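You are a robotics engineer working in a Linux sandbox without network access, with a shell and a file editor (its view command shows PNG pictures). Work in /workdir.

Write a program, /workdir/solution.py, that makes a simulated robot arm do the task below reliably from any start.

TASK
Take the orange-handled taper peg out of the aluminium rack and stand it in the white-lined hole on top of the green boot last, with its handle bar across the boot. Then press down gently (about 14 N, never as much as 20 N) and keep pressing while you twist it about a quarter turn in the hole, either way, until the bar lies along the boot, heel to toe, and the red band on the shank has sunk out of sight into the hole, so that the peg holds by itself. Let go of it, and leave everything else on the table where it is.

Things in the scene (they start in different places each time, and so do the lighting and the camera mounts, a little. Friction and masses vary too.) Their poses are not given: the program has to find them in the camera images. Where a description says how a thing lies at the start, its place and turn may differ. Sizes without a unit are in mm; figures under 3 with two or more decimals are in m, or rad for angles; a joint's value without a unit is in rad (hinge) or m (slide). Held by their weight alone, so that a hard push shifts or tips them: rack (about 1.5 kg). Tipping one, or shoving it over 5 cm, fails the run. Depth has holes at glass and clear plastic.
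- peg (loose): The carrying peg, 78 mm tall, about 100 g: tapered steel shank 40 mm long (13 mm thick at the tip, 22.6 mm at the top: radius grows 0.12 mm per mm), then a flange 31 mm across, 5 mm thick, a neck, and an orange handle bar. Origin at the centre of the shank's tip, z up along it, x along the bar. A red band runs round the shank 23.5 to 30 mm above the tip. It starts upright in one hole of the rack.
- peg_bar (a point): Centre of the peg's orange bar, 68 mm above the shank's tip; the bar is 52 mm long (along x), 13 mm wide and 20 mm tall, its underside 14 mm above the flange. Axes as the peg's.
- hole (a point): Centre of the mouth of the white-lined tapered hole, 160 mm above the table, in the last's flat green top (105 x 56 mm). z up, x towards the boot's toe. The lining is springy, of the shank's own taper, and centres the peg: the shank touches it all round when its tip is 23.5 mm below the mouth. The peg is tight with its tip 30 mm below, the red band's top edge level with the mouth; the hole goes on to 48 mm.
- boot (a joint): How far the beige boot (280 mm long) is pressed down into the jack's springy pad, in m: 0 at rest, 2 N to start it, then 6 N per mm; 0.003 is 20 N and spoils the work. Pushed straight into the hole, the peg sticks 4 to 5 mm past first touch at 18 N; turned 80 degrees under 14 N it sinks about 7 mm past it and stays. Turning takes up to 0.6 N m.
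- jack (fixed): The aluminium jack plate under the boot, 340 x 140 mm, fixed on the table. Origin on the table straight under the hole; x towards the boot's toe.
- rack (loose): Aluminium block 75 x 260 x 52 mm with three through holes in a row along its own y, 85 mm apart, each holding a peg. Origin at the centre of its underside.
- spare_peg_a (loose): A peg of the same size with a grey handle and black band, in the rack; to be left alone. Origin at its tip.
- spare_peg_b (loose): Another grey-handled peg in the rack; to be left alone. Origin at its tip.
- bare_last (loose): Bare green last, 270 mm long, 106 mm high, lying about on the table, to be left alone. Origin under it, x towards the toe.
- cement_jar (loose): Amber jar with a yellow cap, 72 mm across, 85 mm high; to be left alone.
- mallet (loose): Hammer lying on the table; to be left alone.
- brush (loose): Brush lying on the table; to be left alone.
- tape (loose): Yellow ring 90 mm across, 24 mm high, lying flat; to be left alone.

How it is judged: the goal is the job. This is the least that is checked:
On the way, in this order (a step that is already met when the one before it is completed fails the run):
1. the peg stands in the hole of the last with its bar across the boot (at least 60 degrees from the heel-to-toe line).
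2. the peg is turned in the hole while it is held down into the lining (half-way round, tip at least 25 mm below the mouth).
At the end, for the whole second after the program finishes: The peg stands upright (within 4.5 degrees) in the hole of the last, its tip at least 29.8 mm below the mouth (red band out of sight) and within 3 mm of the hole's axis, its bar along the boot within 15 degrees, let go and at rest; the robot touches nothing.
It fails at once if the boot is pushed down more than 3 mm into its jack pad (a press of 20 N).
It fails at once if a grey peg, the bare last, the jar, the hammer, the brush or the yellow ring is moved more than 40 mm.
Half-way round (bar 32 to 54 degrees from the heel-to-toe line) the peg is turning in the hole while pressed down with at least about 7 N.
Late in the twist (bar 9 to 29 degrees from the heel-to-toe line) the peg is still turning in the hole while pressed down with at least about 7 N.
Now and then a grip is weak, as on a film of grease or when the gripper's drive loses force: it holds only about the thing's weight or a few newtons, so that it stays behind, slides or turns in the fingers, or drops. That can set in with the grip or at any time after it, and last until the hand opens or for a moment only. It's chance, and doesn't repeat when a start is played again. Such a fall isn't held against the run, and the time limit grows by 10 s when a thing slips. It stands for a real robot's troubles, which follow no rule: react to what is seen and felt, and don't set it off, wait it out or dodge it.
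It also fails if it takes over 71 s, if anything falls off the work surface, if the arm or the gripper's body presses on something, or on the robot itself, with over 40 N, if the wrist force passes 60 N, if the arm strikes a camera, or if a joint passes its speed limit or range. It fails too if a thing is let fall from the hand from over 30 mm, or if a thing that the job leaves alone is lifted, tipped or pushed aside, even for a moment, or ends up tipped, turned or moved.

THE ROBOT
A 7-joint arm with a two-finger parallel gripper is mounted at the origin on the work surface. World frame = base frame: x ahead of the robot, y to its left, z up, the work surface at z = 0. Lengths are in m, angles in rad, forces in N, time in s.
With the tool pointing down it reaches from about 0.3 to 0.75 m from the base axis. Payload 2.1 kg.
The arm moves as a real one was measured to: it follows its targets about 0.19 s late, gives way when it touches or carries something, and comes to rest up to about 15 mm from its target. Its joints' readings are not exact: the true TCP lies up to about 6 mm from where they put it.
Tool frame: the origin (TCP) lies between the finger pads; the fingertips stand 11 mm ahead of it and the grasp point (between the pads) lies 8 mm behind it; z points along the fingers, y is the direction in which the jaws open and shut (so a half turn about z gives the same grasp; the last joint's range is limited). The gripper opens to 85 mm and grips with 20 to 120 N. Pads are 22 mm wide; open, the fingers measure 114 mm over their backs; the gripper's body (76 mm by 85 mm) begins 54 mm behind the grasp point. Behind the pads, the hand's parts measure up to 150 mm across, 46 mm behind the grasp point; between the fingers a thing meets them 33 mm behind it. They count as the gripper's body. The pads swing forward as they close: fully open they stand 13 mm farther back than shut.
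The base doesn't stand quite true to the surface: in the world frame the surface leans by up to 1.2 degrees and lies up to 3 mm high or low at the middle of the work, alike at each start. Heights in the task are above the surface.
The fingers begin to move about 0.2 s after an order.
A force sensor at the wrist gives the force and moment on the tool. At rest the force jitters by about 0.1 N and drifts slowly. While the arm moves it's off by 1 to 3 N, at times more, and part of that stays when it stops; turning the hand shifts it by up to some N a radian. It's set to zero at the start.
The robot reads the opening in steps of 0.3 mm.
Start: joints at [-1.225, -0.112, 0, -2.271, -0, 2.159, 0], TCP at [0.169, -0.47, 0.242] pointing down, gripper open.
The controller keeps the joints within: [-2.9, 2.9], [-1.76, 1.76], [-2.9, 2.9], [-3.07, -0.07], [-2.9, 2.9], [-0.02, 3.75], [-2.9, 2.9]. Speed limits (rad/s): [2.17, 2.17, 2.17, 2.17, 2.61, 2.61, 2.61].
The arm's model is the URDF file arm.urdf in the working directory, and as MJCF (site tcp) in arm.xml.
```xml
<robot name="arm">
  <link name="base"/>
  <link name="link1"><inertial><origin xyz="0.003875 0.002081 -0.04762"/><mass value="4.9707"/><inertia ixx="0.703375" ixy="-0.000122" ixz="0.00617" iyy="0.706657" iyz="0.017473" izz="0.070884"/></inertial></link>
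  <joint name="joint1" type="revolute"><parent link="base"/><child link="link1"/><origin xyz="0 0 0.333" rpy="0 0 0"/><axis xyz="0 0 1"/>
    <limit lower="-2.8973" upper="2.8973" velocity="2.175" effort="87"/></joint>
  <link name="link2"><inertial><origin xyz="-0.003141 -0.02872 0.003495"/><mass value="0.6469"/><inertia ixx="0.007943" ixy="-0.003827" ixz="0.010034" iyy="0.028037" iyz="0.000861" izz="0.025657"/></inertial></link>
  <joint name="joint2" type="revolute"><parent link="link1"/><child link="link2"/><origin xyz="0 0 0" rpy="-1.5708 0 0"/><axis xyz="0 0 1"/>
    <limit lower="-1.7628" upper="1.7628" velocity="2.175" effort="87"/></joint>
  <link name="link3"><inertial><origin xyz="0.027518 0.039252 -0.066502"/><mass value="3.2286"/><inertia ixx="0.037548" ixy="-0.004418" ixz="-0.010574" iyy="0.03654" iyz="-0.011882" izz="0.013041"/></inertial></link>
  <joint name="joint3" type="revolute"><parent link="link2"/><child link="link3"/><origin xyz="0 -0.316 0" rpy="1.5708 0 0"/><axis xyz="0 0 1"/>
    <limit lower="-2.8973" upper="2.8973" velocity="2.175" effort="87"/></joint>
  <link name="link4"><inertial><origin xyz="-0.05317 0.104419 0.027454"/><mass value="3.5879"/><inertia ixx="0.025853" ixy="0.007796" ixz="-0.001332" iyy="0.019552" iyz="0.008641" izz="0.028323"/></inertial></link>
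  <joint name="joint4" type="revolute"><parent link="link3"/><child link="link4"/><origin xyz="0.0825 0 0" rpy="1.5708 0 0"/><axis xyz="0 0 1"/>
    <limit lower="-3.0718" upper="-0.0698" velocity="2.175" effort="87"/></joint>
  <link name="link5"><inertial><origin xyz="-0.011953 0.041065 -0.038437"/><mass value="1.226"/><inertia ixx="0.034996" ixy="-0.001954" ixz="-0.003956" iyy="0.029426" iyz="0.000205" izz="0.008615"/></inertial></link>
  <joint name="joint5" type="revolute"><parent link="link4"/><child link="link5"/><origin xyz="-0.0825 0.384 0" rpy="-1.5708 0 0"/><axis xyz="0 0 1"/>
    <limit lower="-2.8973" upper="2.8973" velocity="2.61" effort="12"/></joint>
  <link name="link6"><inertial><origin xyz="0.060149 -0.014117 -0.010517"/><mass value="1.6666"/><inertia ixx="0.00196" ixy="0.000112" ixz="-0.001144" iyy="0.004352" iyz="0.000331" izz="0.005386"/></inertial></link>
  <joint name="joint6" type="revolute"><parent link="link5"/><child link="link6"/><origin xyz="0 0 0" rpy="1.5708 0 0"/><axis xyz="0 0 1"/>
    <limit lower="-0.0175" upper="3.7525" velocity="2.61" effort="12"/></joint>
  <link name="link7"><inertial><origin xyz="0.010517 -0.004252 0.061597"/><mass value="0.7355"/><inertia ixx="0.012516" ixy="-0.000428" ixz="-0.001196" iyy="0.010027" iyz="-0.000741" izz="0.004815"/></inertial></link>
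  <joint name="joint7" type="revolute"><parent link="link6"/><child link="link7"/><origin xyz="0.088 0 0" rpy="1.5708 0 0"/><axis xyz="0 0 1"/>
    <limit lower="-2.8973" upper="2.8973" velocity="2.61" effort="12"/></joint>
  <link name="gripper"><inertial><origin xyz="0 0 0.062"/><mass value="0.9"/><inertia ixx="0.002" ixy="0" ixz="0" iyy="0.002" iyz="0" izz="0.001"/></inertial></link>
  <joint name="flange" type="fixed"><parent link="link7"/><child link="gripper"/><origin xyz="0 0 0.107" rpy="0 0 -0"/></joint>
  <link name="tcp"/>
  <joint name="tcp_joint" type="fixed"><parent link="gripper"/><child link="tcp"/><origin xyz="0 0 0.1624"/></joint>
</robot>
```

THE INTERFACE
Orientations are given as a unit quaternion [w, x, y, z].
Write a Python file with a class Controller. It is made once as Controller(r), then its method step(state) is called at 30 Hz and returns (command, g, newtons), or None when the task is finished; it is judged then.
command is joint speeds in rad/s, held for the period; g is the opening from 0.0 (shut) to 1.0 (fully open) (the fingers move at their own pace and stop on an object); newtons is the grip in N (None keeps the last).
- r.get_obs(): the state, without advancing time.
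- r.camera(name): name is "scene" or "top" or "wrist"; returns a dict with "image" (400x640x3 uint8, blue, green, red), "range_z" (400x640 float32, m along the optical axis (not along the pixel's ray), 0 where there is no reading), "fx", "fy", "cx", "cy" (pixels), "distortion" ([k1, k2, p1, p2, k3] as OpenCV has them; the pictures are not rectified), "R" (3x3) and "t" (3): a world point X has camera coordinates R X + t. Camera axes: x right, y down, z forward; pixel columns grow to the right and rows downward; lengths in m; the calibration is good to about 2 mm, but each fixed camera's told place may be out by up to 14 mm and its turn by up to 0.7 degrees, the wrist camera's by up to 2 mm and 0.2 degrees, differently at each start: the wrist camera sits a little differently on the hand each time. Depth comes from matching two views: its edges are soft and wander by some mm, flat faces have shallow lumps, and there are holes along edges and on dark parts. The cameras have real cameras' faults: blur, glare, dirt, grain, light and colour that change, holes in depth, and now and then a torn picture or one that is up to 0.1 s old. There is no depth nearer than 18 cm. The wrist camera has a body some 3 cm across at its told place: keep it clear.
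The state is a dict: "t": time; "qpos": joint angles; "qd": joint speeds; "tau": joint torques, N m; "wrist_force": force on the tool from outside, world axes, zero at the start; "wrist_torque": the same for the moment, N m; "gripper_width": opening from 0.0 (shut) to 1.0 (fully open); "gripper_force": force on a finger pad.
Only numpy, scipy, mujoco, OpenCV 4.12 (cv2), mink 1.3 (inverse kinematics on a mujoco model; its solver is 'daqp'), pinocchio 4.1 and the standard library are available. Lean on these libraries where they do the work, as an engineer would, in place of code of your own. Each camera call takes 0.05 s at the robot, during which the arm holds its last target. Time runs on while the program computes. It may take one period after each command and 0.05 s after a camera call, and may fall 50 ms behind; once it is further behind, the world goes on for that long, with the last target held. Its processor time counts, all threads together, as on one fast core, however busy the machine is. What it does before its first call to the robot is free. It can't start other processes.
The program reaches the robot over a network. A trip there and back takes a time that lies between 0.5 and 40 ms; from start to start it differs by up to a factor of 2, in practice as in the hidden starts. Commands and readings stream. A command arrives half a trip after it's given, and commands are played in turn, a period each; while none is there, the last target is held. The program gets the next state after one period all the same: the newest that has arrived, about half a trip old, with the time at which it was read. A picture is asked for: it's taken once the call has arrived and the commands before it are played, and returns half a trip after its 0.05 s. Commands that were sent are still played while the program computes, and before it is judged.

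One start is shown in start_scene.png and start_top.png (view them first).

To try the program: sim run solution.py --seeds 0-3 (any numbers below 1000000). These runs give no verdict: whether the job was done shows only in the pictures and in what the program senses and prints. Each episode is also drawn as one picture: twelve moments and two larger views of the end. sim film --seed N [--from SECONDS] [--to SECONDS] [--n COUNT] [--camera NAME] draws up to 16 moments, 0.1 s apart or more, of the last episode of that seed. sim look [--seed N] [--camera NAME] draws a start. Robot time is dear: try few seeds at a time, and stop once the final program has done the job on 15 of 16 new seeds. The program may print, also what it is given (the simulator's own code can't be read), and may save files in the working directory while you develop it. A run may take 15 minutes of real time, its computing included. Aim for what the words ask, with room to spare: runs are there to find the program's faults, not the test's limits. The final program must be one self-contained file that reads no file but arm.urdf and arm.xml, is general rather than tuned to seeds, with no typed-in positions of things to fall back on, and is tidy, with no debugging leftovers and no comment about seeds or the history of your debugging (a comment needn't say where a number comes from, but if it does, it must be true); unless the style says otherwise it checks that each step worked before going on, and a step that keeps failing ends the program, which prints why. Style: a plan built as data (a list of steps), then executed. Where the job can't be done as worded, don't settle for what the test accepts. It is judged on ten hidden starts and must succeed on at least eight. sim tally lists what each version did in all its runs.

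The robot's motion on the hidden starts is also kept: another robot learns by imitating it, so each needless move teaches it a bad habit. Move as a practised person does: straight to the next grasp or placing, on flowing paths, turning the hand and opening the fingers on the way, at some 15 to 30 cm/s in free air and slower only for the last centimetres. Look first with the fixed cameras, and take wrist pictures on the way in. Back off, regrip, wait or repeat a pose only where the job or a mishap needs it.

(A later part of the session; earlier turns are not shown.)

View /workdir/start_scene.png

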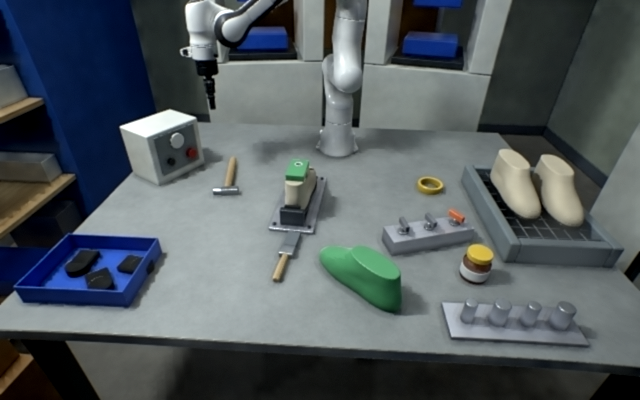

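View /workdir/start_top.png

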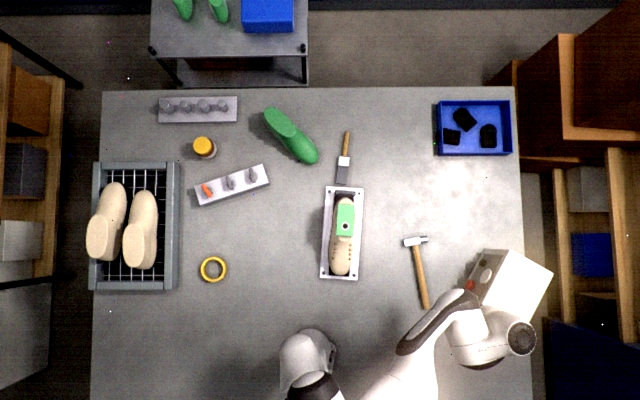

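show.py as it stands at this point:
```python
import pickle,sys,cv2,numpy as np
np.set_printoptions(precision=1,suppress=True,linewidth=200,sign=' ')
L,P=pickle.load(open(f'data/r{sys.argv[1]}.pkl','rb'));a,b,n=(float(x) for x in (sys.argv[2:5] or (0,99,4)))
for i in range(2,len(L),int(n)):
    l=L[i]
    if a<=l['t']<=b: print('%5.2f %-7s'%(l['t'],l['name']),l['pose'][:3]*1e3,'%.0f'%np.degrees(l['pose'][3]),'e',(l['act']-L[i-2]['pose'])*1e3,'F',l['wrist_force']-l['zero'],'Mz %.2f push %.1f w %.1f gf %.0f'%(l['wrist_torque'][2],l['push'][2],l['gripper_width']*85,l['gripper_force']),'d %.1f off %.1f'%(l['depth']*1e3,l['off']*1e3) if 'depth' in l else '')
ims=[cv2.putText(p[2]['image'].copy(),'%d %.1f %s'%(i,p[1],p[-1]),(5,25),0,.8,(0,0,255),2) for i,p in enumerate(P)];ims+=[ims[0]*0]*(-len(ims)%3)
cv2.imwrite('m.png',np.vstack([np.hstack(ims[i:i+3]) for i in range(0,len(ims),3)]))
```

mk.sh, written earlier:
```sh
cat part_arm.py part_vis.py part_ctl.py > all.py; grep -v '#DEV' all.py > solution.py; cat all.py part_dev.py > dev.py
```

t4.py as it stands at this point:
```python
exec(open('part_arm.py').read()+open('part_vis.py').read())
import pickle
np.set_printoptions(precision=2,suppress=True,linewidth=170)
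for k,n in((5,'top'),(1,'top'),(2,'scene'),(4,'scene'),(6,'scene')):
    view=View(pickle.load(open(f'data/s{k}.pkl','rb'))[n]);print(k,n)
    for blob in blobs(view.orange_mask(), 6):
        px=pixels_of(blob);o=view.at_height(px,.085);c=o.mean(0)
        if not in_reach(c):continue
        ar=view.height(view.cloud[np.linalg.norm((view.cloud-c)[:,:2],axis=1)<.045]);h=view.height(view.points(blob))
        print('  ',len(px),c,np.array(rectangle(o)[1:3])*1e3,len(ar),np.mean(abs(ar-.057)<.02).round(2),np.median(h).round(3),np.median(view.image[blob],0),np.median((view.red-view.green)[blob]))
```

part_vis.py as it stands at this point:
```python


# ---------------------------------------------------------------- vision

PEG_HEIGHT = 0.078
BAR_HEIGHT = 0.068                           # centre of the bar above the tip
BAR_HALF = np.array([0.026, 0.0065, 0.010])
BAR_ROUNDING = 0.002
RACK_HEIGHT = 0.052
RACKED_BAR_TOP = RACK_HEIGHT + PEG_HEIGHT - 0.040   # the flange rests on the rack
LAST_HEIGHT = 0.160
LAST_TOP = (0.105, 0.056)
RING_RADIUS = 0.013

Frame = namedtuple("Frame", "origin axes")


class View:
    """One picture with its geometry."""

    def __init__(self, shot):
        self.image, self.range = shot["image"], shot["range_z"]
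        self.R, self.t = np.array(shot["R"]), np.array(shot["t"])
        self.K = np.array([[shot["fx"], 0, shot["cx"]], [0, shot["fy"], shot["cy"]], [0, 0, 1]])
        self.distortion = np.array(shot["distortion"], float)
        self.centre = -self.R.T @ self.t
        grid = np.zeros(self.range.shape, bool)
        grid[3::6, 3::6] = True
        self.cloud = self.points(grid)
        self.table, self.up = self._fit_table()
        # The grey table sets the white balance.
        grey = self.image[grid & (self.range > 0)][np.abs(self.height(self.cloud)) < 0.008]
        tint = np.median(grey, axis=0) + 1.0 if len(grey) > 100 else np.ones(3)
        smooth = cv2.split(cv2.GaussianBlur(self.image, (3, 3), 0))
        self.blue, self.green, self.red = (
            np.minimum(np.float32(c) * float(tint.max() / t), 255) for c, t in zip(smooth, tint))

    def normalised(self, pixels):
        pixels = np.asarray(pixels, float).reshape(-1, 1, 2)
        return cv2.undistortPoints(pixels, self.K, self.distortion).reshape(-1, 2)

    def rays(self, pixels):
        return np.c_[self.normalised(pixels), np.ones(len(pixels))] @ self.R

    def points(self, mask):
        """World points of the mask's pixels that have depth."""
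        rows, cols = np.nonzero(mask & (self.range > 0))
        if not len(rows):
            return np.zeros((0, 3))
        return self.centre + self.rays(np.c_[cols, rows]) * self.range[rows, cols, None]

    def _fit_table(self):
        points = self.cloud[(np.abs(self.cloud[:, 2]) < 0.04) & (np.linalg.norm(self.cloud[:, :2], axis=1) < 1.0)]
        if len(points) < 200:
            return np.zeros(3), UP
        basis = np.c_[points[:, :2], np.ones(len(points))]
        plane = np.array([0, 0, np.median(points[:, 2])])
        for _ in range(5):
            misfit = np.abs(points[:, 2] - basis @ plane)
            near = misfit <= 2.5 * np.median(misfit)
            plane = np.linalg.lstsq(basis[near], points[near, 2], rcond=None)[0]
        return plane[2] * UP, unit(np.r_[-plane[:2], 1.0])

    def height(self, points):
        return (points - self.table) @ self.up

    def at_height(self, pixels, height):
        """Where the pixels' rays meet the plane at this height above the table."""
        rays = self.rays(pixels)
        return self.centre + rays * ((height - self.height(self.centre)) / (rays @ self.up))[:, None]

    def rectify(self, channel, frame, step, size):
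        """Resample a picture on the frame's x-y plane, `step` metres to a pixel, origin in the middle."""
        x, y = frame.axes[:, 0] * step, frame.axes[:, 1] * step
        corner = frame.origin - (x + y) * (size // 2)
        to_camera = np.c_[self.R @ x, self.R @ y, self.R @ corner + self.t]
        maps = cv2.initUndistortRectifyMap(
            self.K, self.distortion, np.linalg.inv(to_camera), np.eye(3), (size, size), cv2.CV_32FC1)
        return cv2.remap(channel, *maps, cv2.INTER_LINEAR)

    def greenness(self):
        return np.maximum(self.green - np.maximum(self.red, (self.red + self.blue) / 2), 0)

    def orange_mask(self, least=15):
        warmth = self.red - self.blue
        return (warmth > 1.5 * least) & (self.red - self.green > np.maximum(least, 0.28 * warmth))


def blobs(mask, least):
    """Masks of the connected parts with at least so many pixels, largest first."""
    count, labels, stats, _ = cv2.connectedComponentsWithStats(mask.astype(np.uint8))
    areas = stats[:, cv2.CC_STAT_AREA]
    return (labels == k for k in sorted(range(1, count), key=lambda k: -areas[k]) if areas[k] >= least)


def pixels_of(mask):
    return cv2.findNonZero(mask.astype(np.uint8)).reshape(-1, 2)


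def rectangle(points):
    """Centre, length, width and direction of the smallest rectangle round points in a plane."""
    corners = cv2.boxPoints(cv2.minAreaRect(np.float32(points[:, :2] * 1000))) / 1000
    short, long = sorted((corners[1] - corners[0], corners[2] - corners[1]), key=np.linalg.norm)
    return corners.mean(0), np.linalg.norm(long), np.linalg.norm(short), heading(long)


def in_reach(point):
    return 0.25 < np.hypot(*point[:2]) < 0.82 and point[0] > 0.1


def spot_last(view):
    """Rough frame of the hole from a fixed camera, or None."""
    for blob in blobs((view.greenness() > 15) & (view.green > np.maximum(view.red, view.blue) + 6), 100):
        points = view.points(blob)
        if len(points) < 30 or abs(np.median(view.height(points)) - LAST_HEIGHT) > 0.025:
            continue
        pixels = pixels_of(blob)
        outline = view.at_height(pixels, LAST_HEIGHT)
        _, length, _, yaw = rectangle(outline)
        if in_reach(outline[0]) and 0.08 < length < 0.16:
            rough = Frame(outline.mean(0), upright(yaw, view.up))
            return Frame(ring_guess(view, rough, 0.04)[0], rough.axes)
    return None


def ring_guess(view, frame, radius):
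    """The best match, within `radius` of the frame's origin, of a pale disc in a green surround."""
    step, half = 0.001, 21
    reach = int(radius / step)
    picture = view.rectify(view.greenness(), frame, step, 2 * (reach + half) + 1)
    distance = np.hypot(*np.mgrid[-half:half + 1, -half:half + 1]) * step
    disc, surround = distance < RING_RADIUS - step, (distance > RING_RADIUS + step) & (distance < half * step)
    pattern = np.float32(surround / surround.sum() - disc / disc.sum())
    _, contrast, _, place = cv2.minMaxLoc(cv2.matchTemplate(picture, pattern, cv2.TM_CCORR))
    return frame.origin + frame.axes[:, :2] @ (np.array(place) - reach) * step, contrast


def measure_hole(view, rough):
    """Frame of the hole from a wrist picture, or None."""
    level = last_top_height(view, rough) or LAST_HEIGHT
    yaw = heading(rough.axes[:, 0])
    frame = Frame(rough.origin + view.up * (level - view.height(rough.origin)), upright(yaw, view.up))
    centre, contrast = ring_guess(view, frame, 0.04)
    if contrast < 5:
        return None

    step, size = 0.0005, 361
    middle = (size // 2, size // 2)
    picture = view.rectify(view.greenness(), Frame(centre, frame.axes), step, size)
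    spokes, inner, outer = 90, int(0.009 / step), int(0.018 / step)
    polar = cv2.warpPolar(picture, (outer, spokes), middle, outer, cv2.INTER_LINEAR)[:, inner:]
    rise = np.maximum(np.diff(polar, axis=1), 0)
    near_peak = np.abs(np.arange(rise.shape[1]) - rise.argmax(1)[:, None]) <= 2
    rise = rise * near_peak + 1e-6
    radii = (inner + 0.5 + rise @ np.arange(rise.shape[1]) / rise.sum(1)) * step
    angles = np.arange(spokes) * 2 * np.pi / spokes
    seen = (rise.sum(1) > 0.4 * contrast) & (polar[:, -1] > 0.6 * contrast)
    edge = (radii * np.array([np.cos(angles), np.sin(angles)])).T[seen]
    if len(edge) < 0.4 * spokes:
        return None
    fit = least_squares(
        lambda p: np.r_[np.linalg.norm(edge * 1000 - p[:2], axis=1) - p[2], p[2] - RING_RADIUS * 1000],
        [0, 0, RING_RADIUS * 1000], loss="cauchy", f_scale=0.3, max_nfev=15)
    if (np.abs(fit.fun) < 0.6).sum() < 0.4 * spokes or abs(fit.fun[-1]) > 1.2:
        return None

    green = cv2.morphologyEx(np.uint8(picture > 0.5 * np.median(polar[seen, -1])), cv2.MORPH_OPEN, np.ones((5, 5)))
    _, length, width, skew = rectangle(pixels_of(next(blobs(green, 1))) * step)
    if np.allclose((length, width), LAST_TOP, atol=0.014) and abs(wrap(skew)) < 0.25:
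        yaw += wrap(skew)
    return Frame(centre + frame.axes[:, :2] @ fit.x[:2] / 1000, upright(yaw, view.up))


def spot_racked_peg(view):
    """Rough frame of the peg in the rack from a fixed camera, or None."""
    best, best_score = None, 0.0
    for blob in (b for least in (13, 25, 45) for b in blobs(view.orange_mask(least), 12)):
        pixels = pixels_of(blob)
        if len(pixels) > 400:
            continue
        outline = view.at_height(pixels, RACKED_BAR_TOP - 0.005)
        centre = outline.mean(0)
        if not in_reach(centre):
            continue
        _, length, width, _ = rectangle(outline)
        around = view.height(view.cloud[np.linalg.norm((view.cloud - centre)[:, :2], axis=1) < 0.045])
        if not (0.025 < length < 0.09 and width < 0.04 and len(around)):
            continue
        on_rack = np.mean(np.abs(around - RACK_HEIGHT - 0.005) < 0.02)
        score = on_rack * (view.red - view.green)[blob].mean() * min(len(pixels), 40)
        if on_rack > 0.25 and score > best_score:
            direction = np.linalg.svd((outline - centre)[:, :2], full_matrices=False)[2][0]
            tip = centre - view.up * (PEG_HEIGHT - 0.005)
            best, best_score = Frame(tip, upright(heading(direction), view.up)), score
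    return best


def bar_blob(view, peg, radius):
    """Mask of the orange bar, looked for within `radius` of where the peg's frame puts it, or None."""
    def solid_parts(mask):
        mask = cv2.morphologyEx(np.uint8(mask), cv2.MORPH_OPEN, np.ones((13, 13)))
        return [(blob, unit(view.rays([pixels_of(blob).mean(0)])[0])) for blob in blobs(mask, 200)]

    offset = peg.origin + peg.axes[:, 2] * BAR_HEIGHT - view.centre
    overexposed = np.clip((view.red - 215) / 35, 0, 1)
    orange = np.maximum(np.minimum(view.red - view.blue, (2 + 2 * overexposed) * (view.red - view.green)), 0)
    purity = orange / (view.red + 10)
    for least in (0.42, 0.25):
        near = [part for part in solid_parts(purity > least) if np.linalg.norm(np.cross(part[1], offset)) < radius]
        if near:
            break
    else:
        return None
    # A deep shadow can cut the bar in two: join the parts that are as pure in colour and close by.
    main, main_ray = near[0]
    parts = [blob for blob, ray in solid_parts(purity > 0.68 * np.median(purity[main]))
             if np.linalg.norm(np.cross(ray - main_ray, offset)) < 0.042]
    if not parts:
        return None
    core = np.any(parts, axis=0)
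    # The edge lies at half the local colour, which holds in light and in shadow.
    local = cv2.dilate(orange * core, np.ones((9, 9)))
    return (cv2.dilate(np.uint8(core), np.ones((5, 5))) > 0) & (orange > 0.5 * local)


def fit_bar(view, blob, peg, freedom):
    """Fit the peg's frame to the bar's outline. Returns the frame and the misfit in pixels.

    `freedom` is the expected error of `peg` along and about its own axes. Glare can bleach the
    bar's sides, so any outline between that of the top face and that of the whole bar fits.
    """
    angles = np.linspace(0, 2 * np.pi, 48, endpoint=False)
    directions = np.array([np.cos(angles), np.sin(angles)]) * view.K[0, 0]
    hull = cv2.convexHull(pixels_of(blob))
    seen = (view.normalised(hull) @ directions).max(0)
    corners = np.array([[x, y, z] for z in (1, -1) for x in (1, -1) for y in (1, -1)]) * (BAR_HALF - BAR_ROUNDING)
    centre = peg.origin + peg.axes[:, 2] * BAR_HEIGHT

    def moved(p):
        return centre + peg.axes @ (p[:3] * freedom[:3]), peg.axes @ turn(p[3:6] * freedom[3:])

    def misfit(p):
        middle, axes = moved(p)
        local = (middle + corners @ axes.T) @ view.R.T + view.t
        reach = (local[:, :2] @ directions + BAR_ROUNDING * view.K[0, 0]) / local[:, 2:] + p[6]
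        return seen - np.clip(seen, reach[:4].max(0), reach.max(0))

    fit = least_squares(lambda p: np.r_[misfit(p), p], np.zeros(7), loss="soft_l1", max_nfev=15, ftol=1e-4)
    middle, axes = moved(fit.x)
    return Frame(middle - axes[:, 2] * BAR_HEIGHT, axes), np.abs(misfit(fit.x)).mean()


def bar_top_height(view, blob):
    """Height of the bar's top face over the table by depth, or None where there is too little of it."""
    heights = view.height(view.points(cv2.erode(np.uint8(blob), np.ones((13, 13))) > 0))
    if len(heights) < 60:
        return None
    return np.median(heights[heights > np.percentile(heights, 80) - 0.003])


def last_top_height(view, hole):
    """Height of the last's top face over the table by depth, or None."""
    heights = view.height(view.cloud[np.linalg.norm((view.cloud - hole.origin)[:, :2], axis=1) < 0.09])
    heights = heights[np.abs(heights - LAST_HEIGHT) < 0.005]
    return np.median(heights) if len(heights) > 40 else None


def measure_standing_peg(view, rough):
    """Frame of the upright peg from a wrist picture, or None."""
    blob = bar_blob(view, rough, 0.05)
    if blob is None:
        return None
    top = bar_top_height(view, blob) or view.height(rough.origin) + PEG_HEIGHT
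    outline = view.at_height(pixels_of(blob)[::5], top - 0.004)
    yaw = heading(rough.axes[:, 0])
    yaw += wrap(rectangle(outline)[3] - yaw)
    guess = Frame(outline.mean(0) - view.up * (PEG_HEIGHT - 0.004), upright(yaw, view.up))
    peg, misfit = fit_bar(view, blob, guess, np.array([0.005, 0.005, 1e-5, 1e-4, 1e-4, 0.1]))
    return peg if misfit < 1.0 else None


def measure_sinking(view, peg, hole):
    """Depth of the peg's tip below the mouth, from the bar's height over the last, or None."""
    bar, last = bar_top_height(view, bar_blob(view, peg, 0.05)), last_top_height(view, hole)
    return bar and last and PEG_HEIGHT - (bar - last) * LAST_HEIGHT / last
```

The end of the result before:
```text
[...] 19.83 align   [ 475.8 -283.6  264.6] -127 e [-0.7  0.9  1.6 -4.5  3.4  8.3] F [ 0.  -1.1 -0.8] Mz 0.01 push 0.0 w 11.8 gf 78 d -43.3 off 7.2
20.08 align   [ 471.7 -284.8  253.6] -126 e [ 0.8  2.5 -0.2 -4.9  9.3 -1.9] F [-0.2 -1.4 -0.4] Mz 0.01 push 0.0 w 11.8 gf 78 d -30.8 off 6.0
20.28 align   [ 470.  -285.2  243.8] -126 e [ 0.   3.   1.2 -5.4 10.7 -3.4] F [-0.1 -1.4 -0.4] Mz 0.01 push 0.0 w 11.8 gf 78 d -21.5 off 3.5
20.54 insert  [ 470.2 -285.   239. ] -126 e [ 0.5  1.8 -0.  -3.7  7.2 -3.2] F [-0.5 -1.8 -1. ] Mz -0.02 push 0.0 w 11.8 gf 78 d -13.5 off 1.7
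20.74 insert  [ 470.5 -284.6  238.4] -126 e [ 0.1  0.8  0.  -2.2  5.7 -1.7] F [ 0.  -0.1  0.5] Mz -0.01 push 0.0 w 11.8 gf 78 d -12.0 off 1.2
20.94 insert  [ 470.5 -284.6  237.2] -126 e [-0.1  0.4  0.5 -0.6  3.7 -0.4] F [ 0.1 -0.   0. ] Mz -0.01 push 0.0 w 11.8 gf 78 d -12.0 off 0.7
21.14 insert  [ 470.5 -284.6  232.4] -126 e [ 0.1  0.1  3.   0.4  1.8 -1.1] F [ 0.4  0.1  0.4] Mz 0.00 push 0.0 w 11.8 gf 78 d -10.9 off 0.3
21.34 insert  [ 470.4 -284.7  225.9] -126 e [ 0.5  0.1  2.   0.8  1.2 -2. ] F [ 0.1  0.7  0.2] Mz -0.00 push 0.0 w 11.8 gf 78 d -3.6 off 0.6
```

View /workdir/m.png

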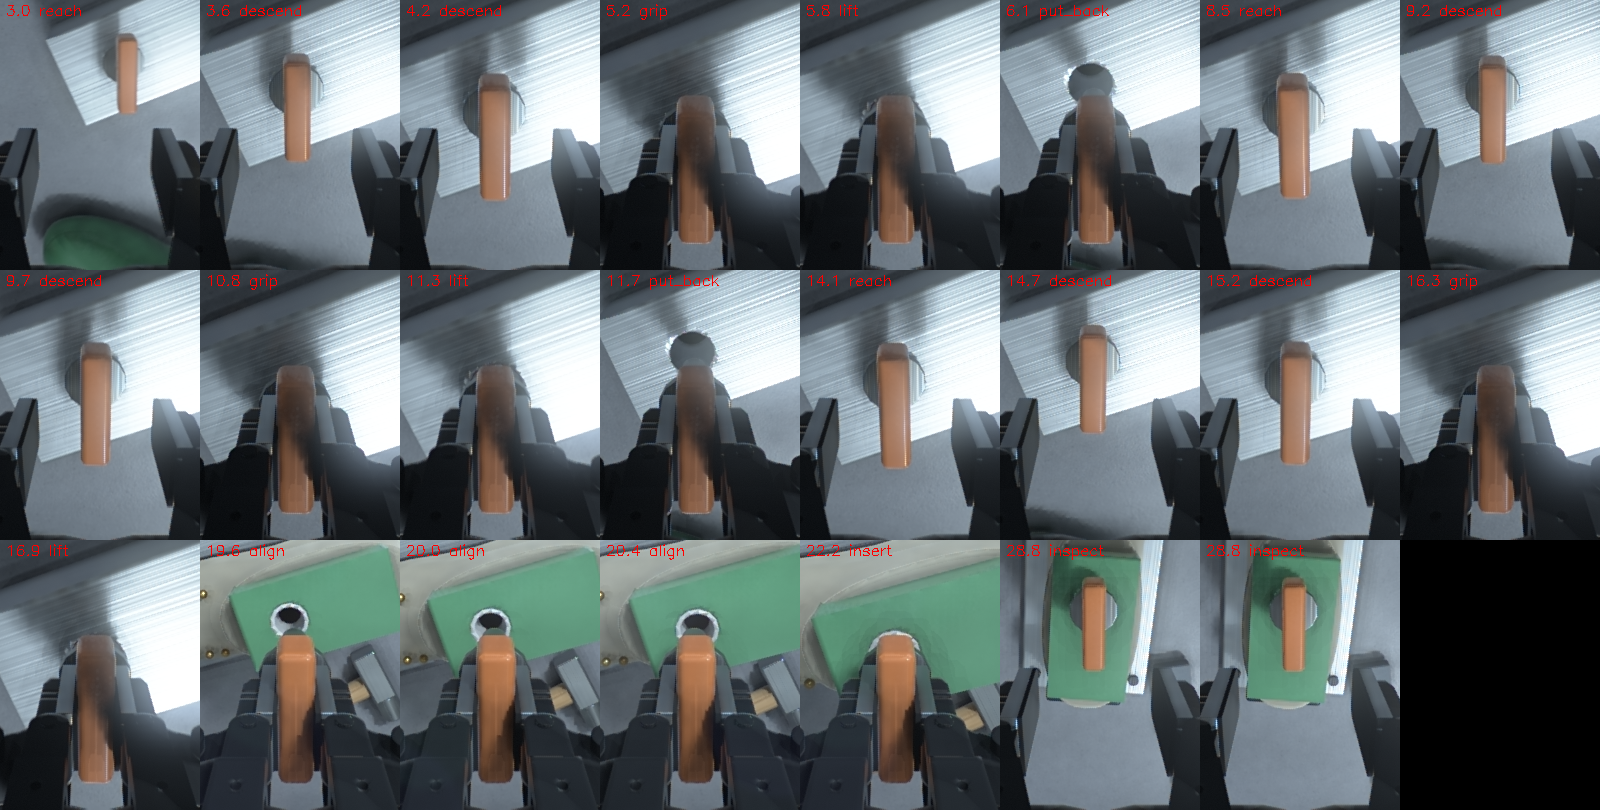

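```bash
cd /workdir; cat >> part_vis.py <<'E'


def measure_held_bar(view, peg):
    """How the bar in the fingers lies against the expected frame of its peg.

    Returns how far it seems to have slid down, judged by its far end, and how far it lies to
    the side. Either is None where it cannot be seen.
    """
    step, half = 0.0003, 120
    top = Frame(peg.origin + peg.axes[:, 2] * PEG_HEIGHT, peg.axes)
    redness = view.rectify(view.red - view.green, top, step, 2 * half + 1)
    place = (np.arange(2 * half + 1) - half) * step

    along = redness[np.abs(place) < 0.003].mean(0)
    local = cv2.dilate(along[None], np.ones((1, 11)))[0]
    on_bar = place[(along > np.maximum(0.5 * local, 7)) & (place < BAR_HALF[0] + 0.004)]
    camera = peg.axes.T @ (view.centre - top.origin)
    slide = camera[2] * ((BAR_HALF[0] - camera[0]) / (on_bar.max() - camera[0]) - 1) if len(on_bar) > 30 else None

    cuts = redness[np.abs(place) < 0.011][:, np.abs(place) < 0.022].T
    across = cuts > np.maximum(0.5 * cuts.max(1, keepdims=True), 7)
    whole = np.abs(across.sum(1) * step - 2 * BAR_HALF[1] + 0.0005) < 0.0012
    middles = across[whole] @ place[np.abs(place) < 0.011] / across[whole].sum(1)
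    return slide, np.median(middles) if len(middles) > 15 else None
E
cat > t7.py <<'E'
exec(open('part_arm.py').read()+open('part_vis.py').read())
import pickle,sys,glob
for fn in sorted(glob.glob('data/r*.pkl')):
  L,P=pickle.load(open(fn,'rb'));cam=None;s=fn[5:12]
  for i,(n,t,c,pos,ax,held,peg,hole,name) in enumerate(P):
    if name not in('grip','lift','carry','align','insert','put_back'):continue
    v=View(c)
    if name=='grip':
        cam=Frame(ax.T@(v.centre-pos),ax.T@v.R.T);H=(ax.T@(peg[0]-pos)*[1,0,1],FLIP);s+=' |'
    A=v.R.T@cam.axes.T;p=v.centre-A@cam.origin;r=measure_held_bar(v,Frame(p+A@H[0],A@H[1]))
    s+=' (%s)'%','.join('None' if x is None else '%.1f'%(x*1e3) for x in r)
  print(s)
E
python t7.py
cat > exp.py <<'E'

_B2=Controller
class Controller(_B2):
    def carry(s):
        for k,_ in enumerate(super().carry()):
            if k==32: s.opening=.016
            if k==44: s.opening=0
            yield
    def search(s):
        arm=s.arm;arm.halt();s.opening=.07
        yield from s.until(); yield from s.wait(.5)
        s.look();s.look('top');s.look('scene')
        v=s.look();m=v.orange_mask(50);b=max(blobs(m,30),key=lambda b:(v.red-v.green)[b].mean());p=np.median(v.points(b),0);print(p)
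        arm.move(np.r_[p[:2],.16,arm.goal[3:]],1.5);yield from s.until(); yield from s.wait(.3);s.look()
E
sh mk.sh; cat dev.py exp.py > dev2.py; sim run dev2.py --seeds 8 | tee o.txt; cp data/r946661.pkl data/f1.pkl; python show.py 946661 5.5 9 3 | cut -c1-175
```

View /workdir/m.png

```text
r264671 | (2.9,1.0) (3.2,1.0) (-3.9,1.0) (-3.9,1.0) (-3.9,1.0) (2.9,1.0)
r276423 | (2.2,1.2) (2.2,1.2) (-3.9,0.9) (-3.9,0.9) (-3.9,0.9)
r279825 | (1.9,1.5) (1.9,1.6) (1.9,0.9) (1.9,0.9) (1.9,0.9)
r324846 | (2.2,-0.7) (2.2,-0.7) (2.2,-0.9) (2.2,-0.9) (2.2,-0.9)
r435200 | (2.2,1.5) (2.2,1.5) (2.2,1.3) (2.2,1.3) (1.2,1.3)
r455891 | (3.2,0.3) (3.2,0.3) (3.2,0.3) | (2.9,0.3) (2.9,0.3) (2.9,0.3) | (2.9,0.3) (2.9,0.3) (2.9,0.4) (2.9,0.4) (2.9,0.4) (2.9,0.4)
r529892 | (1.9,0.7) (2.2,0.7) (1.2,0.4) (1.2,0.4) (1.2,0.4)
r616765 | (2.2,-0.3) (2.2,-0.3) (1.9,-0.9) (1.9,-0.9) (1.9,-0.9) (2.2,-0.9)
r645495 | (-0.8,1.6) (-1.1,1.5) (-0.8,1.2) (-0.8,1.2) (-0.8,1.2) (-0.8,1.2)
r910468 | (2.2,1.0) (2.6,1.0) (2.2,1.2) (2.2,1.2) (-1.1,1.2)
r933765 | (2.6,1.2) (2.6,1.2) (2.2,1.0) (2.2,1.0) (2.2,1.0) (-2.0,1.0)
r946661 | (2.2,-0.1) (2.9,-0.1) (1.9,-0.1) (1.9,0.0) (1.9,-0.1) (2.2,0.0)
seed 8: ran (12.0 s)
  peaks (forces smoothed over 0.04 s; joint_speed as a share of its limit): {'wrist_N': 2.86, 'joint_speed': 0.29}
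  printed:
    peg [587.9  63.5  20.6]
    peg [587.9  64.4  20.4]
    held [-0.3  0.1 58.6] 0.35
    held [ 0.1  0.1 59.5] 0.32
    7.8 s, align: the peg has left the fingers
    [ 0.44254469 -0.08094078  0.03378969]
    log 946661
seed 8 drawn, picture: /workdir/pics/film_25_8.png
1 run
 5.53 lift    [ 587.5   64.4   83.3] -25 e [ 0.2  0.4 -1.1 -2.7  1.6  0. ] F [ 3.6 -0.7 -0.2] Mz -0.03 push 0.0 w 11.8 gf 79 d 148.2 off 247.0
 5.62 lift    [ 587.5   64.4   91.9] -25 e [ 0.5  0.5 -6.1 -2.7  1.7 -1.1] F [ 3.2 -0.5 -1.7] Mz -0.04 push 0.0 w 11.8 gf 79 d 147.4 off 247.2
 5.72 lift    [ 587.5   64.4  105.4] -25 e [  0.5   0.5 -11.7  -2.5   1.7  -1.8] F [ 2.9 -0.4 -3.1] Mz -0.03 push 0.0 w 11.8 gf 79 d 142.8 off 247.2
 5.88 carry   [ 587.5   64.4  123.7] -25 e [-0.3  0.4 -7.3 -2.4  1.4  1.4] F [ 2.3  0.1 -2.7] Mz -0.03 push 0.0 w 11.8 gf 79 d 123.2 off 246.9
 5.97 carry   [ 587.4   64.   145.9] -25 e [ 0.5  0.5 -8.3 -2.2  1.8 -1.6] F [ 4.4 -1.7 -2.6] Mz -0.06 push 0.0 w 11.8 gf 79 d 104.6 off 247.4
 6.08 carry   [ 586.7   61.9  170.5] -26 e [  0.6   1.3 -11.8   1.9   1.7  -1.5] F [ 1.9 -1.9 -2.4] Mz -0.04 push 0.0 w 11.8 gf 79 d 84.9 off 247.4
 6.17 carry   [ 585.    57.   195.8] -27 e [  1.1   3.  -14.4  14.6   1.2   0.1] F [ 4.   0.7 -1.1] Mz -0.03 push 0.0 w 11.8 gf 79 d 62.4 off 246.2
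 6.28 carry   [ 582.    48.6  219.8] -30 e [  2.1   5.  -14.8  27.    0.8   1.1] F [ 3.   0.4 -1.1] Mz -0.01 push 0.0 w 11.8 gf 79 d 37.7 off 242.2
 6.38 carry   [ 577.8   36.3  240.9] -33 e [  3.3   6.4 -13.1  36.6   0.4   1.2] F [ 3.9  1.3 -1.6] Mz -0.03 push 0.0 w 11.8 gf 79 d 12.8 off 233.7
 6.47 carry   [ 572.3   20.7  257.6] -38 e [  4.2   7.2 -10.5  44.3  -0.1   0.9] F [ 2.7 -0.6  0.1] Mz -0.04 push 0.0 w 11.8 gf 79 d -9.6 off 220.7
 6.58 carry   [ 566.     2.6  269.5] -43 e [ 4.5  7.5 -7.9 49.5 -0.7  0.9] F [ 3.6  0.5 -1.5] Mz -0.04 push 0.0 w 11.8 gf 79 d -27.5 off 203.7
 6.67 carry   [559.3 -16.7 276.6] -49 e [ 5.1  7.4 -5.2 51.3 -1.4  1.3] F [ 2.   0.6 -0.2] Mz -0.04 push 0.0 w 11.8 gf 79 d -40.5 off 184.1
 6.78 carry   [552.5 -36.2 279.8] -55 e [ 5.3  6.8 -3.7 49.7 -2.1  1.4] F [ 1.8  0.   1. ] Mz -0.02 push 0.0 w 11.8 gf 79 d -47.9 off 163.1
 6.88 carry   [545.8 -55.7 280.6] -60 e [ 4.9  6.4 -3.4 47.7 -2.6  2.1] F [-0.8 -2.4  0.3] Mz -0.01 push 0.0 w 11.8 gf 79 d -50.5 off 141.9
 6.97 carry   [539.  -75.1 280.6] -66 e [ 4.1  6.5 -4.1 46.9 -2.9  4.6] F [ 1. -1. -1.] Mz -0.01 push 0.0 w 11.8 gf 79 d -50.2 off 121.1
 7.08 carry   [532.2 -94.6 280.6] -72 e [ 3.2  6.8 -5.1 46.5 -2.8  7.7] F [ 2.   0.1 -2.7] Mz 0.01 push 0.0 w 11.8 gf 79 d -49.4 off 100.5
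 7.17 carry   [ 525.6 -113.7  280.6] -78 e [ 3.   6.9 -5.  46.2 -2.8  8.3] F [ 0.8  0.2  0.5] Mz -0.00 push 0.0 w 16.0 gf 0 d -49.5 off 80.0
 7.28 carry   [ 519.5 -131.2  280.6] -83 e [ 3.2  6.3 -3.5 43.  -3.4  5.7] F [ 0.9 -0.5 -2.1] Mz 0.01 push 0.0 w 16.0 gf 0 d -51.1 off 59.7
 7.38 carry   [ 514.4 -145.9  280.6] -87 e [ 3.   4.7 -2.1 35.9 -4.1  3. ] F [-1.3  0.2 -1.9] Mz 0.01 push 0.0 w 16.0 gf 0 d -52.6 off 40.6
 7.47 carry   [ 510.5 -157.1  280.6] -90 e [ 2.3  2.8 -1.4 26.7 -4.6  1.5] F [-1.7  1.7  2.4] Mz -0.00 push 0.0 w 16.0 gf 0 d -53.4 off 24.3
 7.58 align   [ 507.9 -164.4  280.4] -92 e [ 1.6  1.1 -1.3 17.2 -4.9  0.9] F [-1.4  1.2  0.6] Mz 0.01 push 0.0 w 7.6 gf 0 d -53.7 off 12.0
 7.67 align   [ 506.6 -168.4  279.6] -94 e [ 1.1 -0.3 -1.   8.9 -4.9  0.7] F [-1.8  1.2  0.4] Mz 0.02 push 0.0 w 0.0 gf 0 d -53.7 off 4.1
 7.78 align   [ 506.1 -169.8  277.4] -94 e [ 0.7 -1.  -0.1  3.2 -4.8  1.1] F [-0.7  1.8  0.4] Mz 0.03 push 0.0 w 0.0 gf 0 d -53.4 off 1.0
 7.88 search  [ 506. -170.  274.] -94 e [-0.5 -0.9  1.2  1.3 -3.8  4. ] F [-0.9  1.3  0.5] Mz 0.03 push 0.0 w 0.0 gf 0 d -52.0 off 1.3
 7.97 search  [ 505.9 -170.   271.5] -94 e [-1.7 -0.3  1.8  2.  -3.   6.5] F [-1.1  1.5  0.5] Mz 0.03 push 0.0 w 0.0 gf 0 d -49.2 off 2.2
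 8.07 search  [ 505.9 -170.1  270.8] -94 e [-2.1 -0.1  0.8  2.2 -3.5  4.8] F [-1.1  1.4 -0.4] Mz 0.02 push 0.0 w 3.4 gf 0 d -46.4 off 2.4
 8.18 search  [ 505.9 -170.1  270.8] -94 e [-2.  -0.2  0.   2.3 -4.1  3.3] F [-1.5  1.  -0. ] Mz 0.04 push 0.0 w 18.1 gf 0 d -45.3 off 2.3
 8.28 search  [ 505.9 -170.1  270.8] -94 e [-1.8 -0.2  0.1  2.3 -4.3  2.6] F [-1.1  1.3  0. ] Mz 0.03 push 0.0 w 33.1 gf 0 d -45.4 off 2.1
 8.38 search  [ 505.9 -170.1  270.8] -94 e [-1.8 -0.2  0.1  2.2 -4.3  2.6] F [-1.   1.2  0.1] Mz 0.02 push 0.0 w 48.1 gf 0 d -45.3 off 2.1
 8.47 search  [ 505.9 -170.1  270.8] -94 e [-1.8 -0.2 -0.   2.3 -4.3  2.8] F [-0.9  1.4 -0.2] Mz 0.04 push 0.0 w 62.5 gf 0 d -45.2 off 2.1
 8.57 search  [ 505.9 -170.1  270.8] -94 e [-1.8 -0.2 -0.1  2.1 -3.9  2.9] F [-1.2  1.1  0. ] Mz 0.02 push 0.0 w 69.9 gf 0 d -45.1 off 2.0
 8.88 search  [ 505.9 -170.   270.8] -94 e [-1.3  0.1 -0.2  1.2 -2.4  2.3] F [-0.8  1.4  0.1] Mz 0.04 push 0.0 w 69.9 gf 0 d -45.1 off 1.4
 8.98 search  [ 505.3 -169.2  269.8] -94 e [-1.1 -0.1  0.   1.1 -2.2  2.3] F [-1.   1.5  0.1] Mz 0.04 push 0.0 w 69.9 gf 0 d -45.0 off 1.4
```

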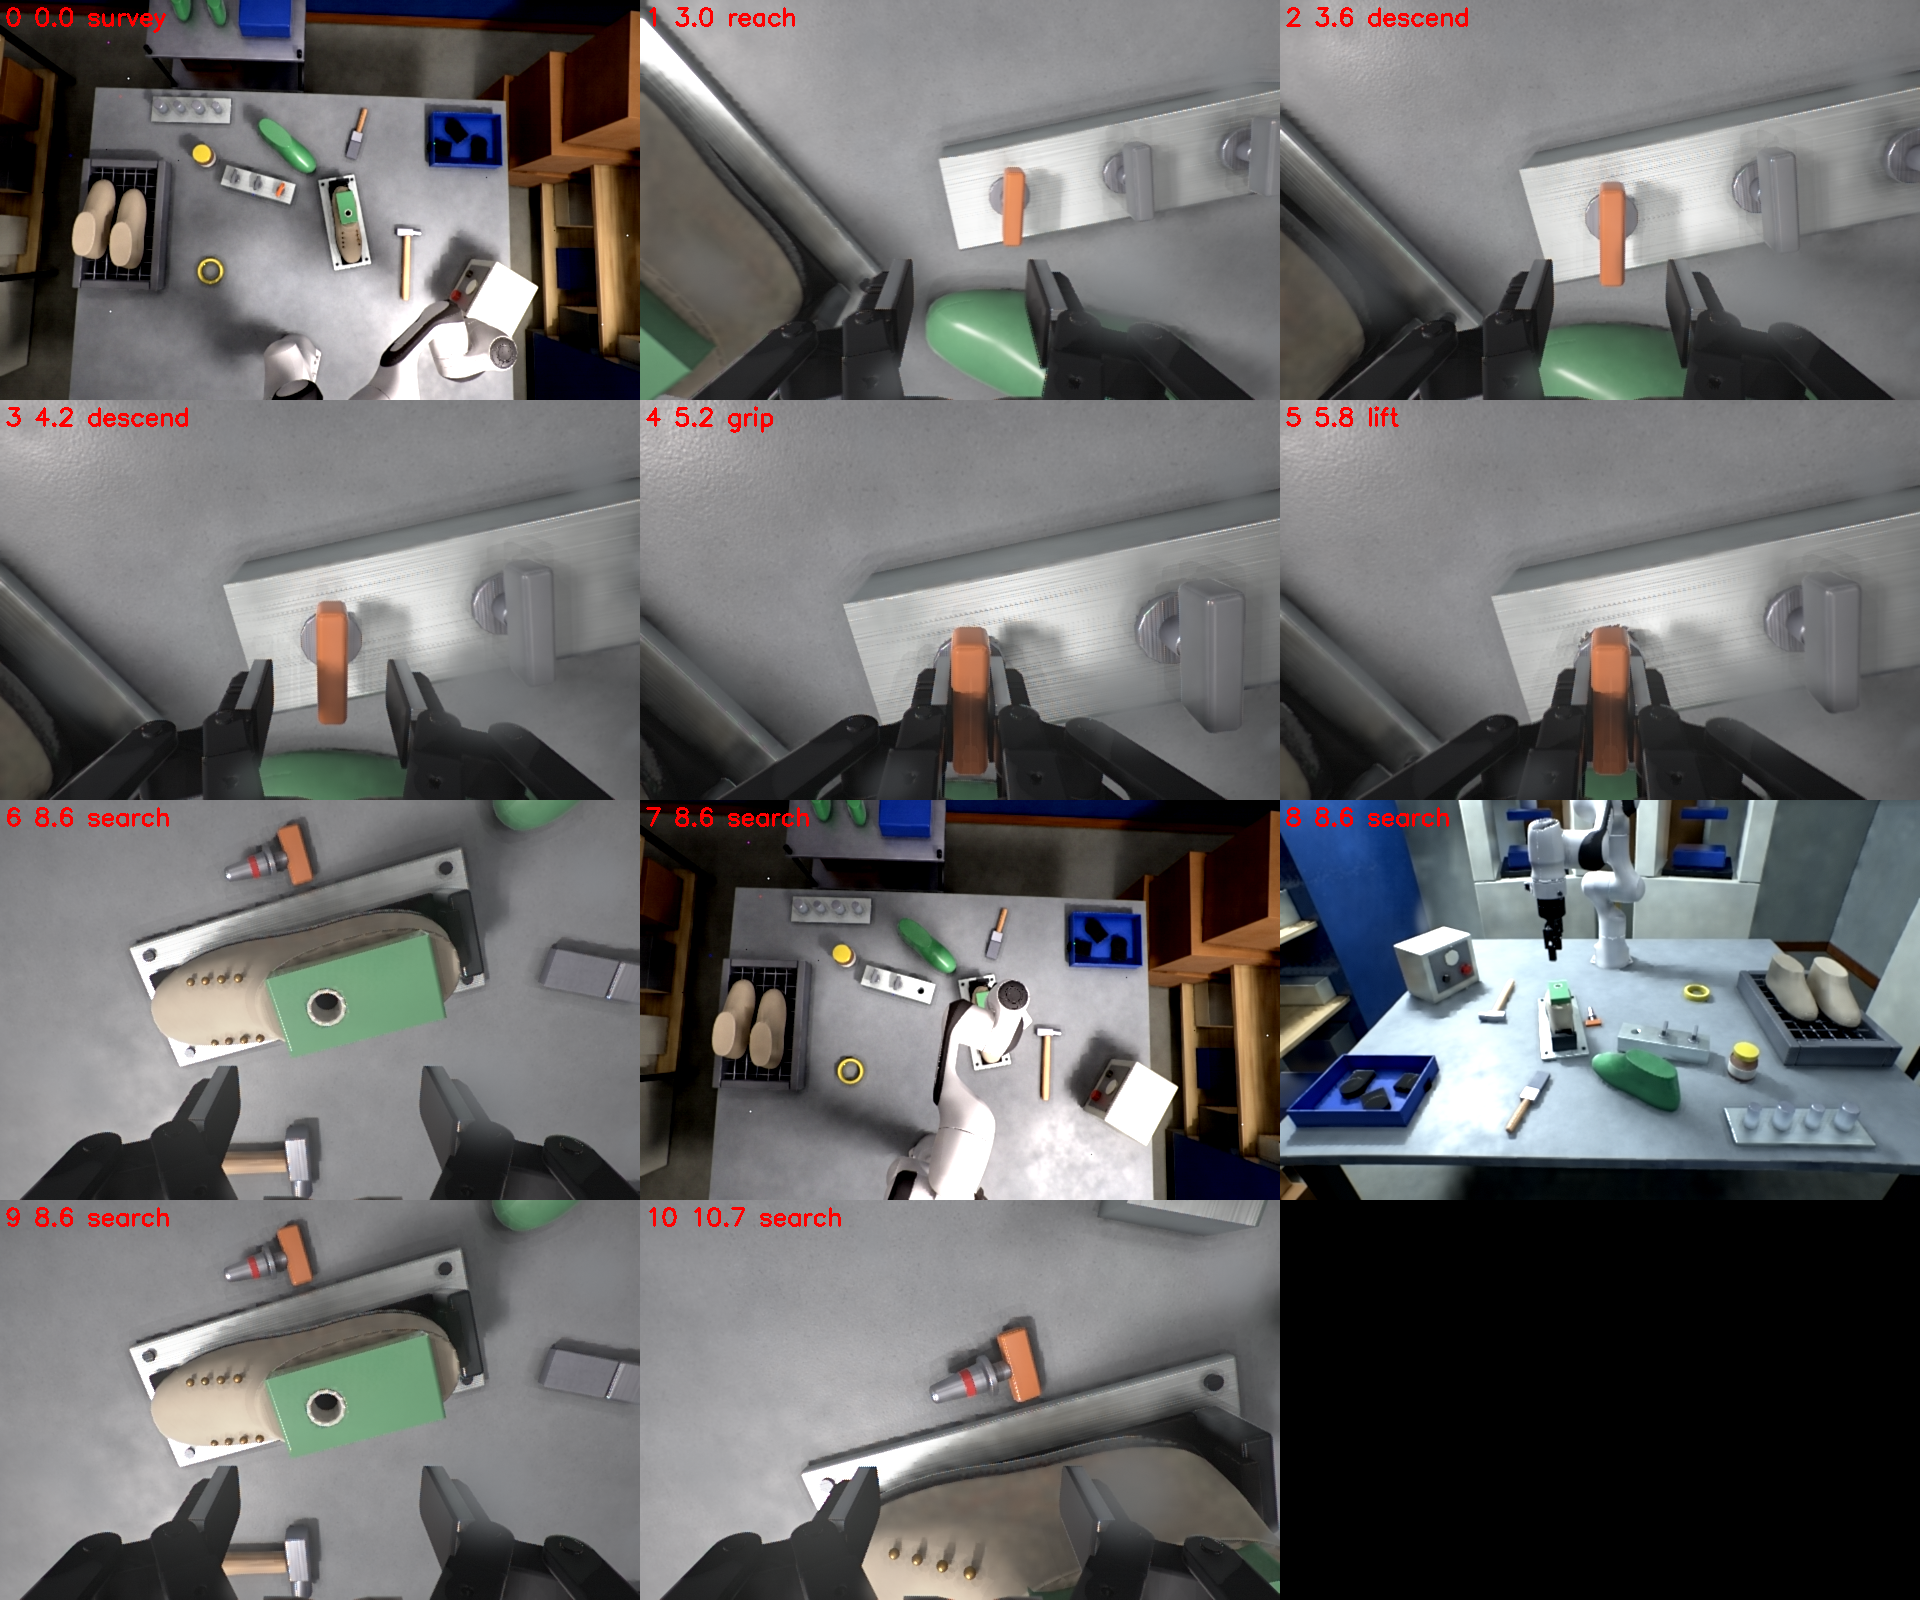

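```bash
cd /workdir; python - <<'E'
s=open('part_vis.py').read()
s=s.replace("RACK_HEIGHT = 0.052\n","BAND = ((0.0235, 0.0093), (0.030, 0.0101))   # height and radius of the red band's edges\nFLANGE_HEIGHT = 0.0425\nLYING_SLOPE = np.arctan2(0.0155 - 0.0065, 0.040)   # of the axis, resting on tip and flange\nRACK_HEIGHT = 0.052\n")
s=s.replace("(BAR_HALF[0] - camera[0]) / (on_bar","(BAR_HALF[0] - BAR_ROUNDING - camera[0]) / (on_bar")
s=s.replace('''def blobs(mask''','''def bar_centre(peg):
    return peg.origin + peg.axes[:, 2] * BAR_HEIGHT


def blobs(mask''')
s=s.replace('''        return (warmth > 1.5 * least) & (self.red - self.green > np.maximum(least, 0.28 * warmth))
''','''        return (warmth > 1.5 * least) & (self.red - self.green > np.maximum(least, 0.28 * warmth))

    def red_mask(self):
        redness = self.red - self.green
        return (redness > 0.3 * self.red + 8) & (self.green - self.blue < 0.17 * redness)
''')
s=s.replace("def bar_blob(view, peg, radius):","def bar_blob(view, peg, radius, band=None):")
s=s.replace("    offset = peg.origin + peg.axes[:, 2] * BAR_HEIGHT - view.centre","    offset = bar_centre(peg) - view.centre")
s=s.replace("    purity = orange / (view.red + 10)\n","    if band is not None:\n        orange[cv2.dilate(np.uint8(band), np.ones((7, 7))) > 0] = 0\n    purity = orange / (view.red + 10)\n")
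a=s.index('def fit_bar');b=s.index('def bar_top_height')
s=s[:a]+'''def fit_peg(view, peg, freedom, bar, band=None):
    """Fit the peg's frame to the bar's mask and, for a side view, the band's. Returns it and the misfit in pixels.

    `freedom` is the expected error of `peg` along and about its own axes. Outlines are compared by
    how far they reach in each direction of the picture.
    """
    focal = view.K[0, 0]
    angles = np.linspace(0, 2 * np.pi, 48, endpoint=False)
    directions = np.array([np.cos(angles), np.sin(angles)]) * focal
    corners = np.array([[x, y, z] for z in (1, -1) for x in (1, -1) for y in (1, -1)]) * (BAR_HALF - BAR_ROUNDING)
    bar_seen, band_seen = (
        None if mask is None else (view.normalised(cv2.convexHull(pixels_of(mask))) @ directions).max(0)
        for mask in (bar, band))
    surface = view.points(cv2.erode(np.uint8(bar), np.ones((9, 9))) > 0) if band is not None else []
    surface = surface[::len(surface) // 40 + 1]

    def moved(p):
        axes = peg.axes @ turn(p[3:6] * freedom[3:])
        return Frame(bar_centre(peg) + peg.axes @ (p[:3] * freedom[:3]) - axes[:, 2] * BAR_HEIGHT, axes)

    def reach(points, radius=0.0):
        local = points @ view.R.T + view.t
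        return (local[:, :2] @ directions + radius * focal) / local[:, 2:]

    def misfit(p):
        frame = moved(p)
        box = reach(bar_centre(frame) + corners @ frame.axes.T, BAR_ROUNDING) + p[6]
        if band is None:
            # Seen from above, glare can bleach the sides: anything from top face to whole bar fits.
            return bar_seen - np.clip(bar_seen, box[:4].max(0), box.max(0))
        facing = heading(frame.axes.T @ (view.centre - frame.origin)) + np.linspace(-1.4, 1.4, 11)
        edges = np.vstack([np.c_[r * np.cos(facing), r * np.sin(facing), np.full(11, z)] for z, r in BAND])
        outside = (np.abs((surface - bar_centre(frame)) @ frame.axes) - BAR_HALF).max(1)
        return np.r_[bar_seen - box.max(0), band_seen - reach(frame.origin + edges @ frame.axes.T).max(0), outside * 1000]

    fit = least_squares(lambda p: np.r_[misfit(p), p], np.zeros(7), loss="soft_l1", max_nfev=20, ftol=1e-4)
    return moved(fit.x), np.abs(misfit(fit.x)).mean()


'''+s[b:]
s=s.replace("fit_bar(view, blob, guess, np.array([0.005, 0.005, 1e-5, 1e-4, 1e-4, 0.1]))","fit_peg(view, guess, np.array([0.005, 0.005, 1e-5, 1e-4, 1e-4, 0.1]), blob)")
s+='''

def spot_bar(view):
    """Purity of colour and place of the most bar-like orange patch anywhere on the table, or None."""
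    found = []
    for blob in (b for least in (25, 45) for b in blobs(view.orange_mask(least) & ~view.red_mask(), 12)):
        points = view.points(blob)
        if len(points) < 0.5 * blob.sum():
            continue
        centre = np.median(points, axis=0)
        _, length, width, _ = rectangle(pixels_of(blob) * np.linalg.norm(centre - view.centre) / view.K[0, 0])
        if in_reach(centre) and view.height(centre) < 0.24 and 0.02 < length < 0.08 and 0.006 < width < 0.04:
            found.append((np.median(((view.red - view.green) / (view.red + 10))[blob]), centre))
    return max(found, key=lambda item: item[0], default=None)


def band_blob(view, near, radius):
    """Mask of the red band, looked for within `radius` of a point, or None."""
    for blob in blobs(cv2.morphologyEx(np.uint8(view.red_mask()), cv2.MORPH_OPEN, np.ones((3, 3))), 40):
        if np.linalg.norm(np.cross(unit(view.rays([pixels_of(blob).mean(0)])[0]), near - view.centre)) < radius:
            return blob
    return None


def measure_from_side(view, peg, freedom):
    """Frame of a peg whose band is in sight, from a wrist picture and a close guess, or None."""
    band = band_blob(view, peg.origin + peg.axes[:, 2] * BAND[0][0], 0.02)
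    bar = None if band is None else bar_blob(view, peg, 0.03, band)
    if bar is None:
        return None
    peg, misfit = fit_peg(view, peg, np.array(freedom), bar, band)
    print("side", round(misfit, 2))  #DEV
    return peg if misfit < 2.0 else None


def measure_lying_peg(view, bar_place):
    """Frame of the peg lying with its bar near this place, from a wrist picture, or None."""
    band = band_blob(view, bar_place, 0.07)
    bar = None if band is None else bar_blob(view, Frame(bar_place - UP * BAR_HEIGHT, np.eye(3)), 0.04, band)
    points = [] if bar is None else view.points(cv2.erode(np.uint8(bar), np.ones((5, 5))) > 0)
    if len(points) < 50:
        return None
    centre = points.mean(0) - view.up * BAR_HALF[1]
    away = centre - view.at_height(pixels_of(band), view.height(centre)).mean(0)
    axis = unit(away) * np.cos(LYING_SLOPE) + view.up * np.sin(LYING_SLOPE)
    long = np.linalg.svd(points - points.mean(0), full_matrices=False)[2][0]
    y = unit(np.cross(axis, long))
    guess = Frame(centre - axis * BAR_HEIGHT, np.c_[np.cross(y, axis), y, axis])
    return measure_from_side(view, guess, [0.005, 0.005, 0.005, 0.05, 0.1, 0.3])
'''
open('part_vis.py','w').write(s)
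E
cat > t8.py <<'E'
exec(open('part_arm.py').read()+open('part_vis.py').read())
import pickle,sys,time
np.set_printoptions(precision=3,suppress=True,linewidth=170)
L,P=pickle.load(open('data/f1.pkl','rb'))
for p in P[6:]:
    v=View(p[2]);t=time.time();b=spot_bar(v);print(p[0],b,time.time()-t)
    if p[0]=='wrist':
        t=time.time();f=measure_lying_peg(v,b[1]);print(f.origin*1e3,bar_centre(f)*1e3,v.height(f.origin),v.height(bar_centre(f)),np.degrees([np.arcsin(f.axes[:,2]@v.up),heading(f.axes[:,2]),np.arcsin(f.axes[:,0]@v.up)]),time.time()-t)
for k in range(8):
    d=pickle.load(open(f'data/s{k}.pkl','rb'));print([spot_bar(View(d[n])) for n in('top','scene','wrist')])
E
python t8.py | sed 's/np.float32//g;s/array//g'
```

```text
wrist ((0.36165136), ([ 0.48 , -0.071,  0.02 ])) 0.015298128128051758
side 0.75
[412.421 -84.615  13.069] [479.222 -71.97   14.414] 0.007279282644974099 0.008781893319029125 [ 1.266 10.719 -0.885] 0.02527165412902832
top None 0.0219113826751709
scene ((0.30139354), ([ 0.491, -0.067,  0.003])) 0.013845443725585938
wrist ((0.36123663), ([ 0.48 , -0.071,  0.02 ])) 0.012819290161132812
side 0.75
[412.605 -84.853  14.182] [479.347 -71.835  14.22 ] 0.008378576604313634 0.008587156856369776 [ 0.176 11.037 -0.161] 0.019289016723632812
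wrist ((0.35951218), ([ 0.481, -0.065,  0.022])) 0.0104827880859375
side 0.7
[417.149 -81.877  30.332] [481.886 -67.531  15.253] 0.02353051641017399 0.008414480748875032 [-12.844  12.494  -0.114] 0.02637481689453125
[((0.2495679), ([0.5  , 0.205, 0.084])), ((0.27087796), ([0.476, 0.211, 0.102])), None]
[None, ((0.20813322), ([0.36 , 0.343, 0.048])), ((0.14959382), ([ 0.195, -0.481,  0.027]))]
[((0.26556373), ([0.613, 0.238, 0.096])), ((0.35911942), ([0.603, 0.245, 0.084])), ((0.30685198), ([ 0.22 , -0.561,  0.098]))]
[((0.29746476), ([0.575, 0.18 , 0.082])), ((0.34476978), ([0.57 , 0.194, 0.071])), None]
[((0.42796856), ([0.66 , 0.055, 0.065])), ((0.31548402), ([0.649, 0.051, 0.101])), None]
[((0.10391791), ([0.472, 0.66 , 0.162])), ((0.3265697), ([0.403, 0.147, 0.09 ])), None]
[((0.36486587), ([0.464, 0.369, 0.076])), ((0.24337353), ([0.462, 0.367, 0.093])), None]
[((0.31772703), ([0.488, 0.118, 0.078])), ((0.33579978), ([0.479, 0.132, 0.091])), None]
```

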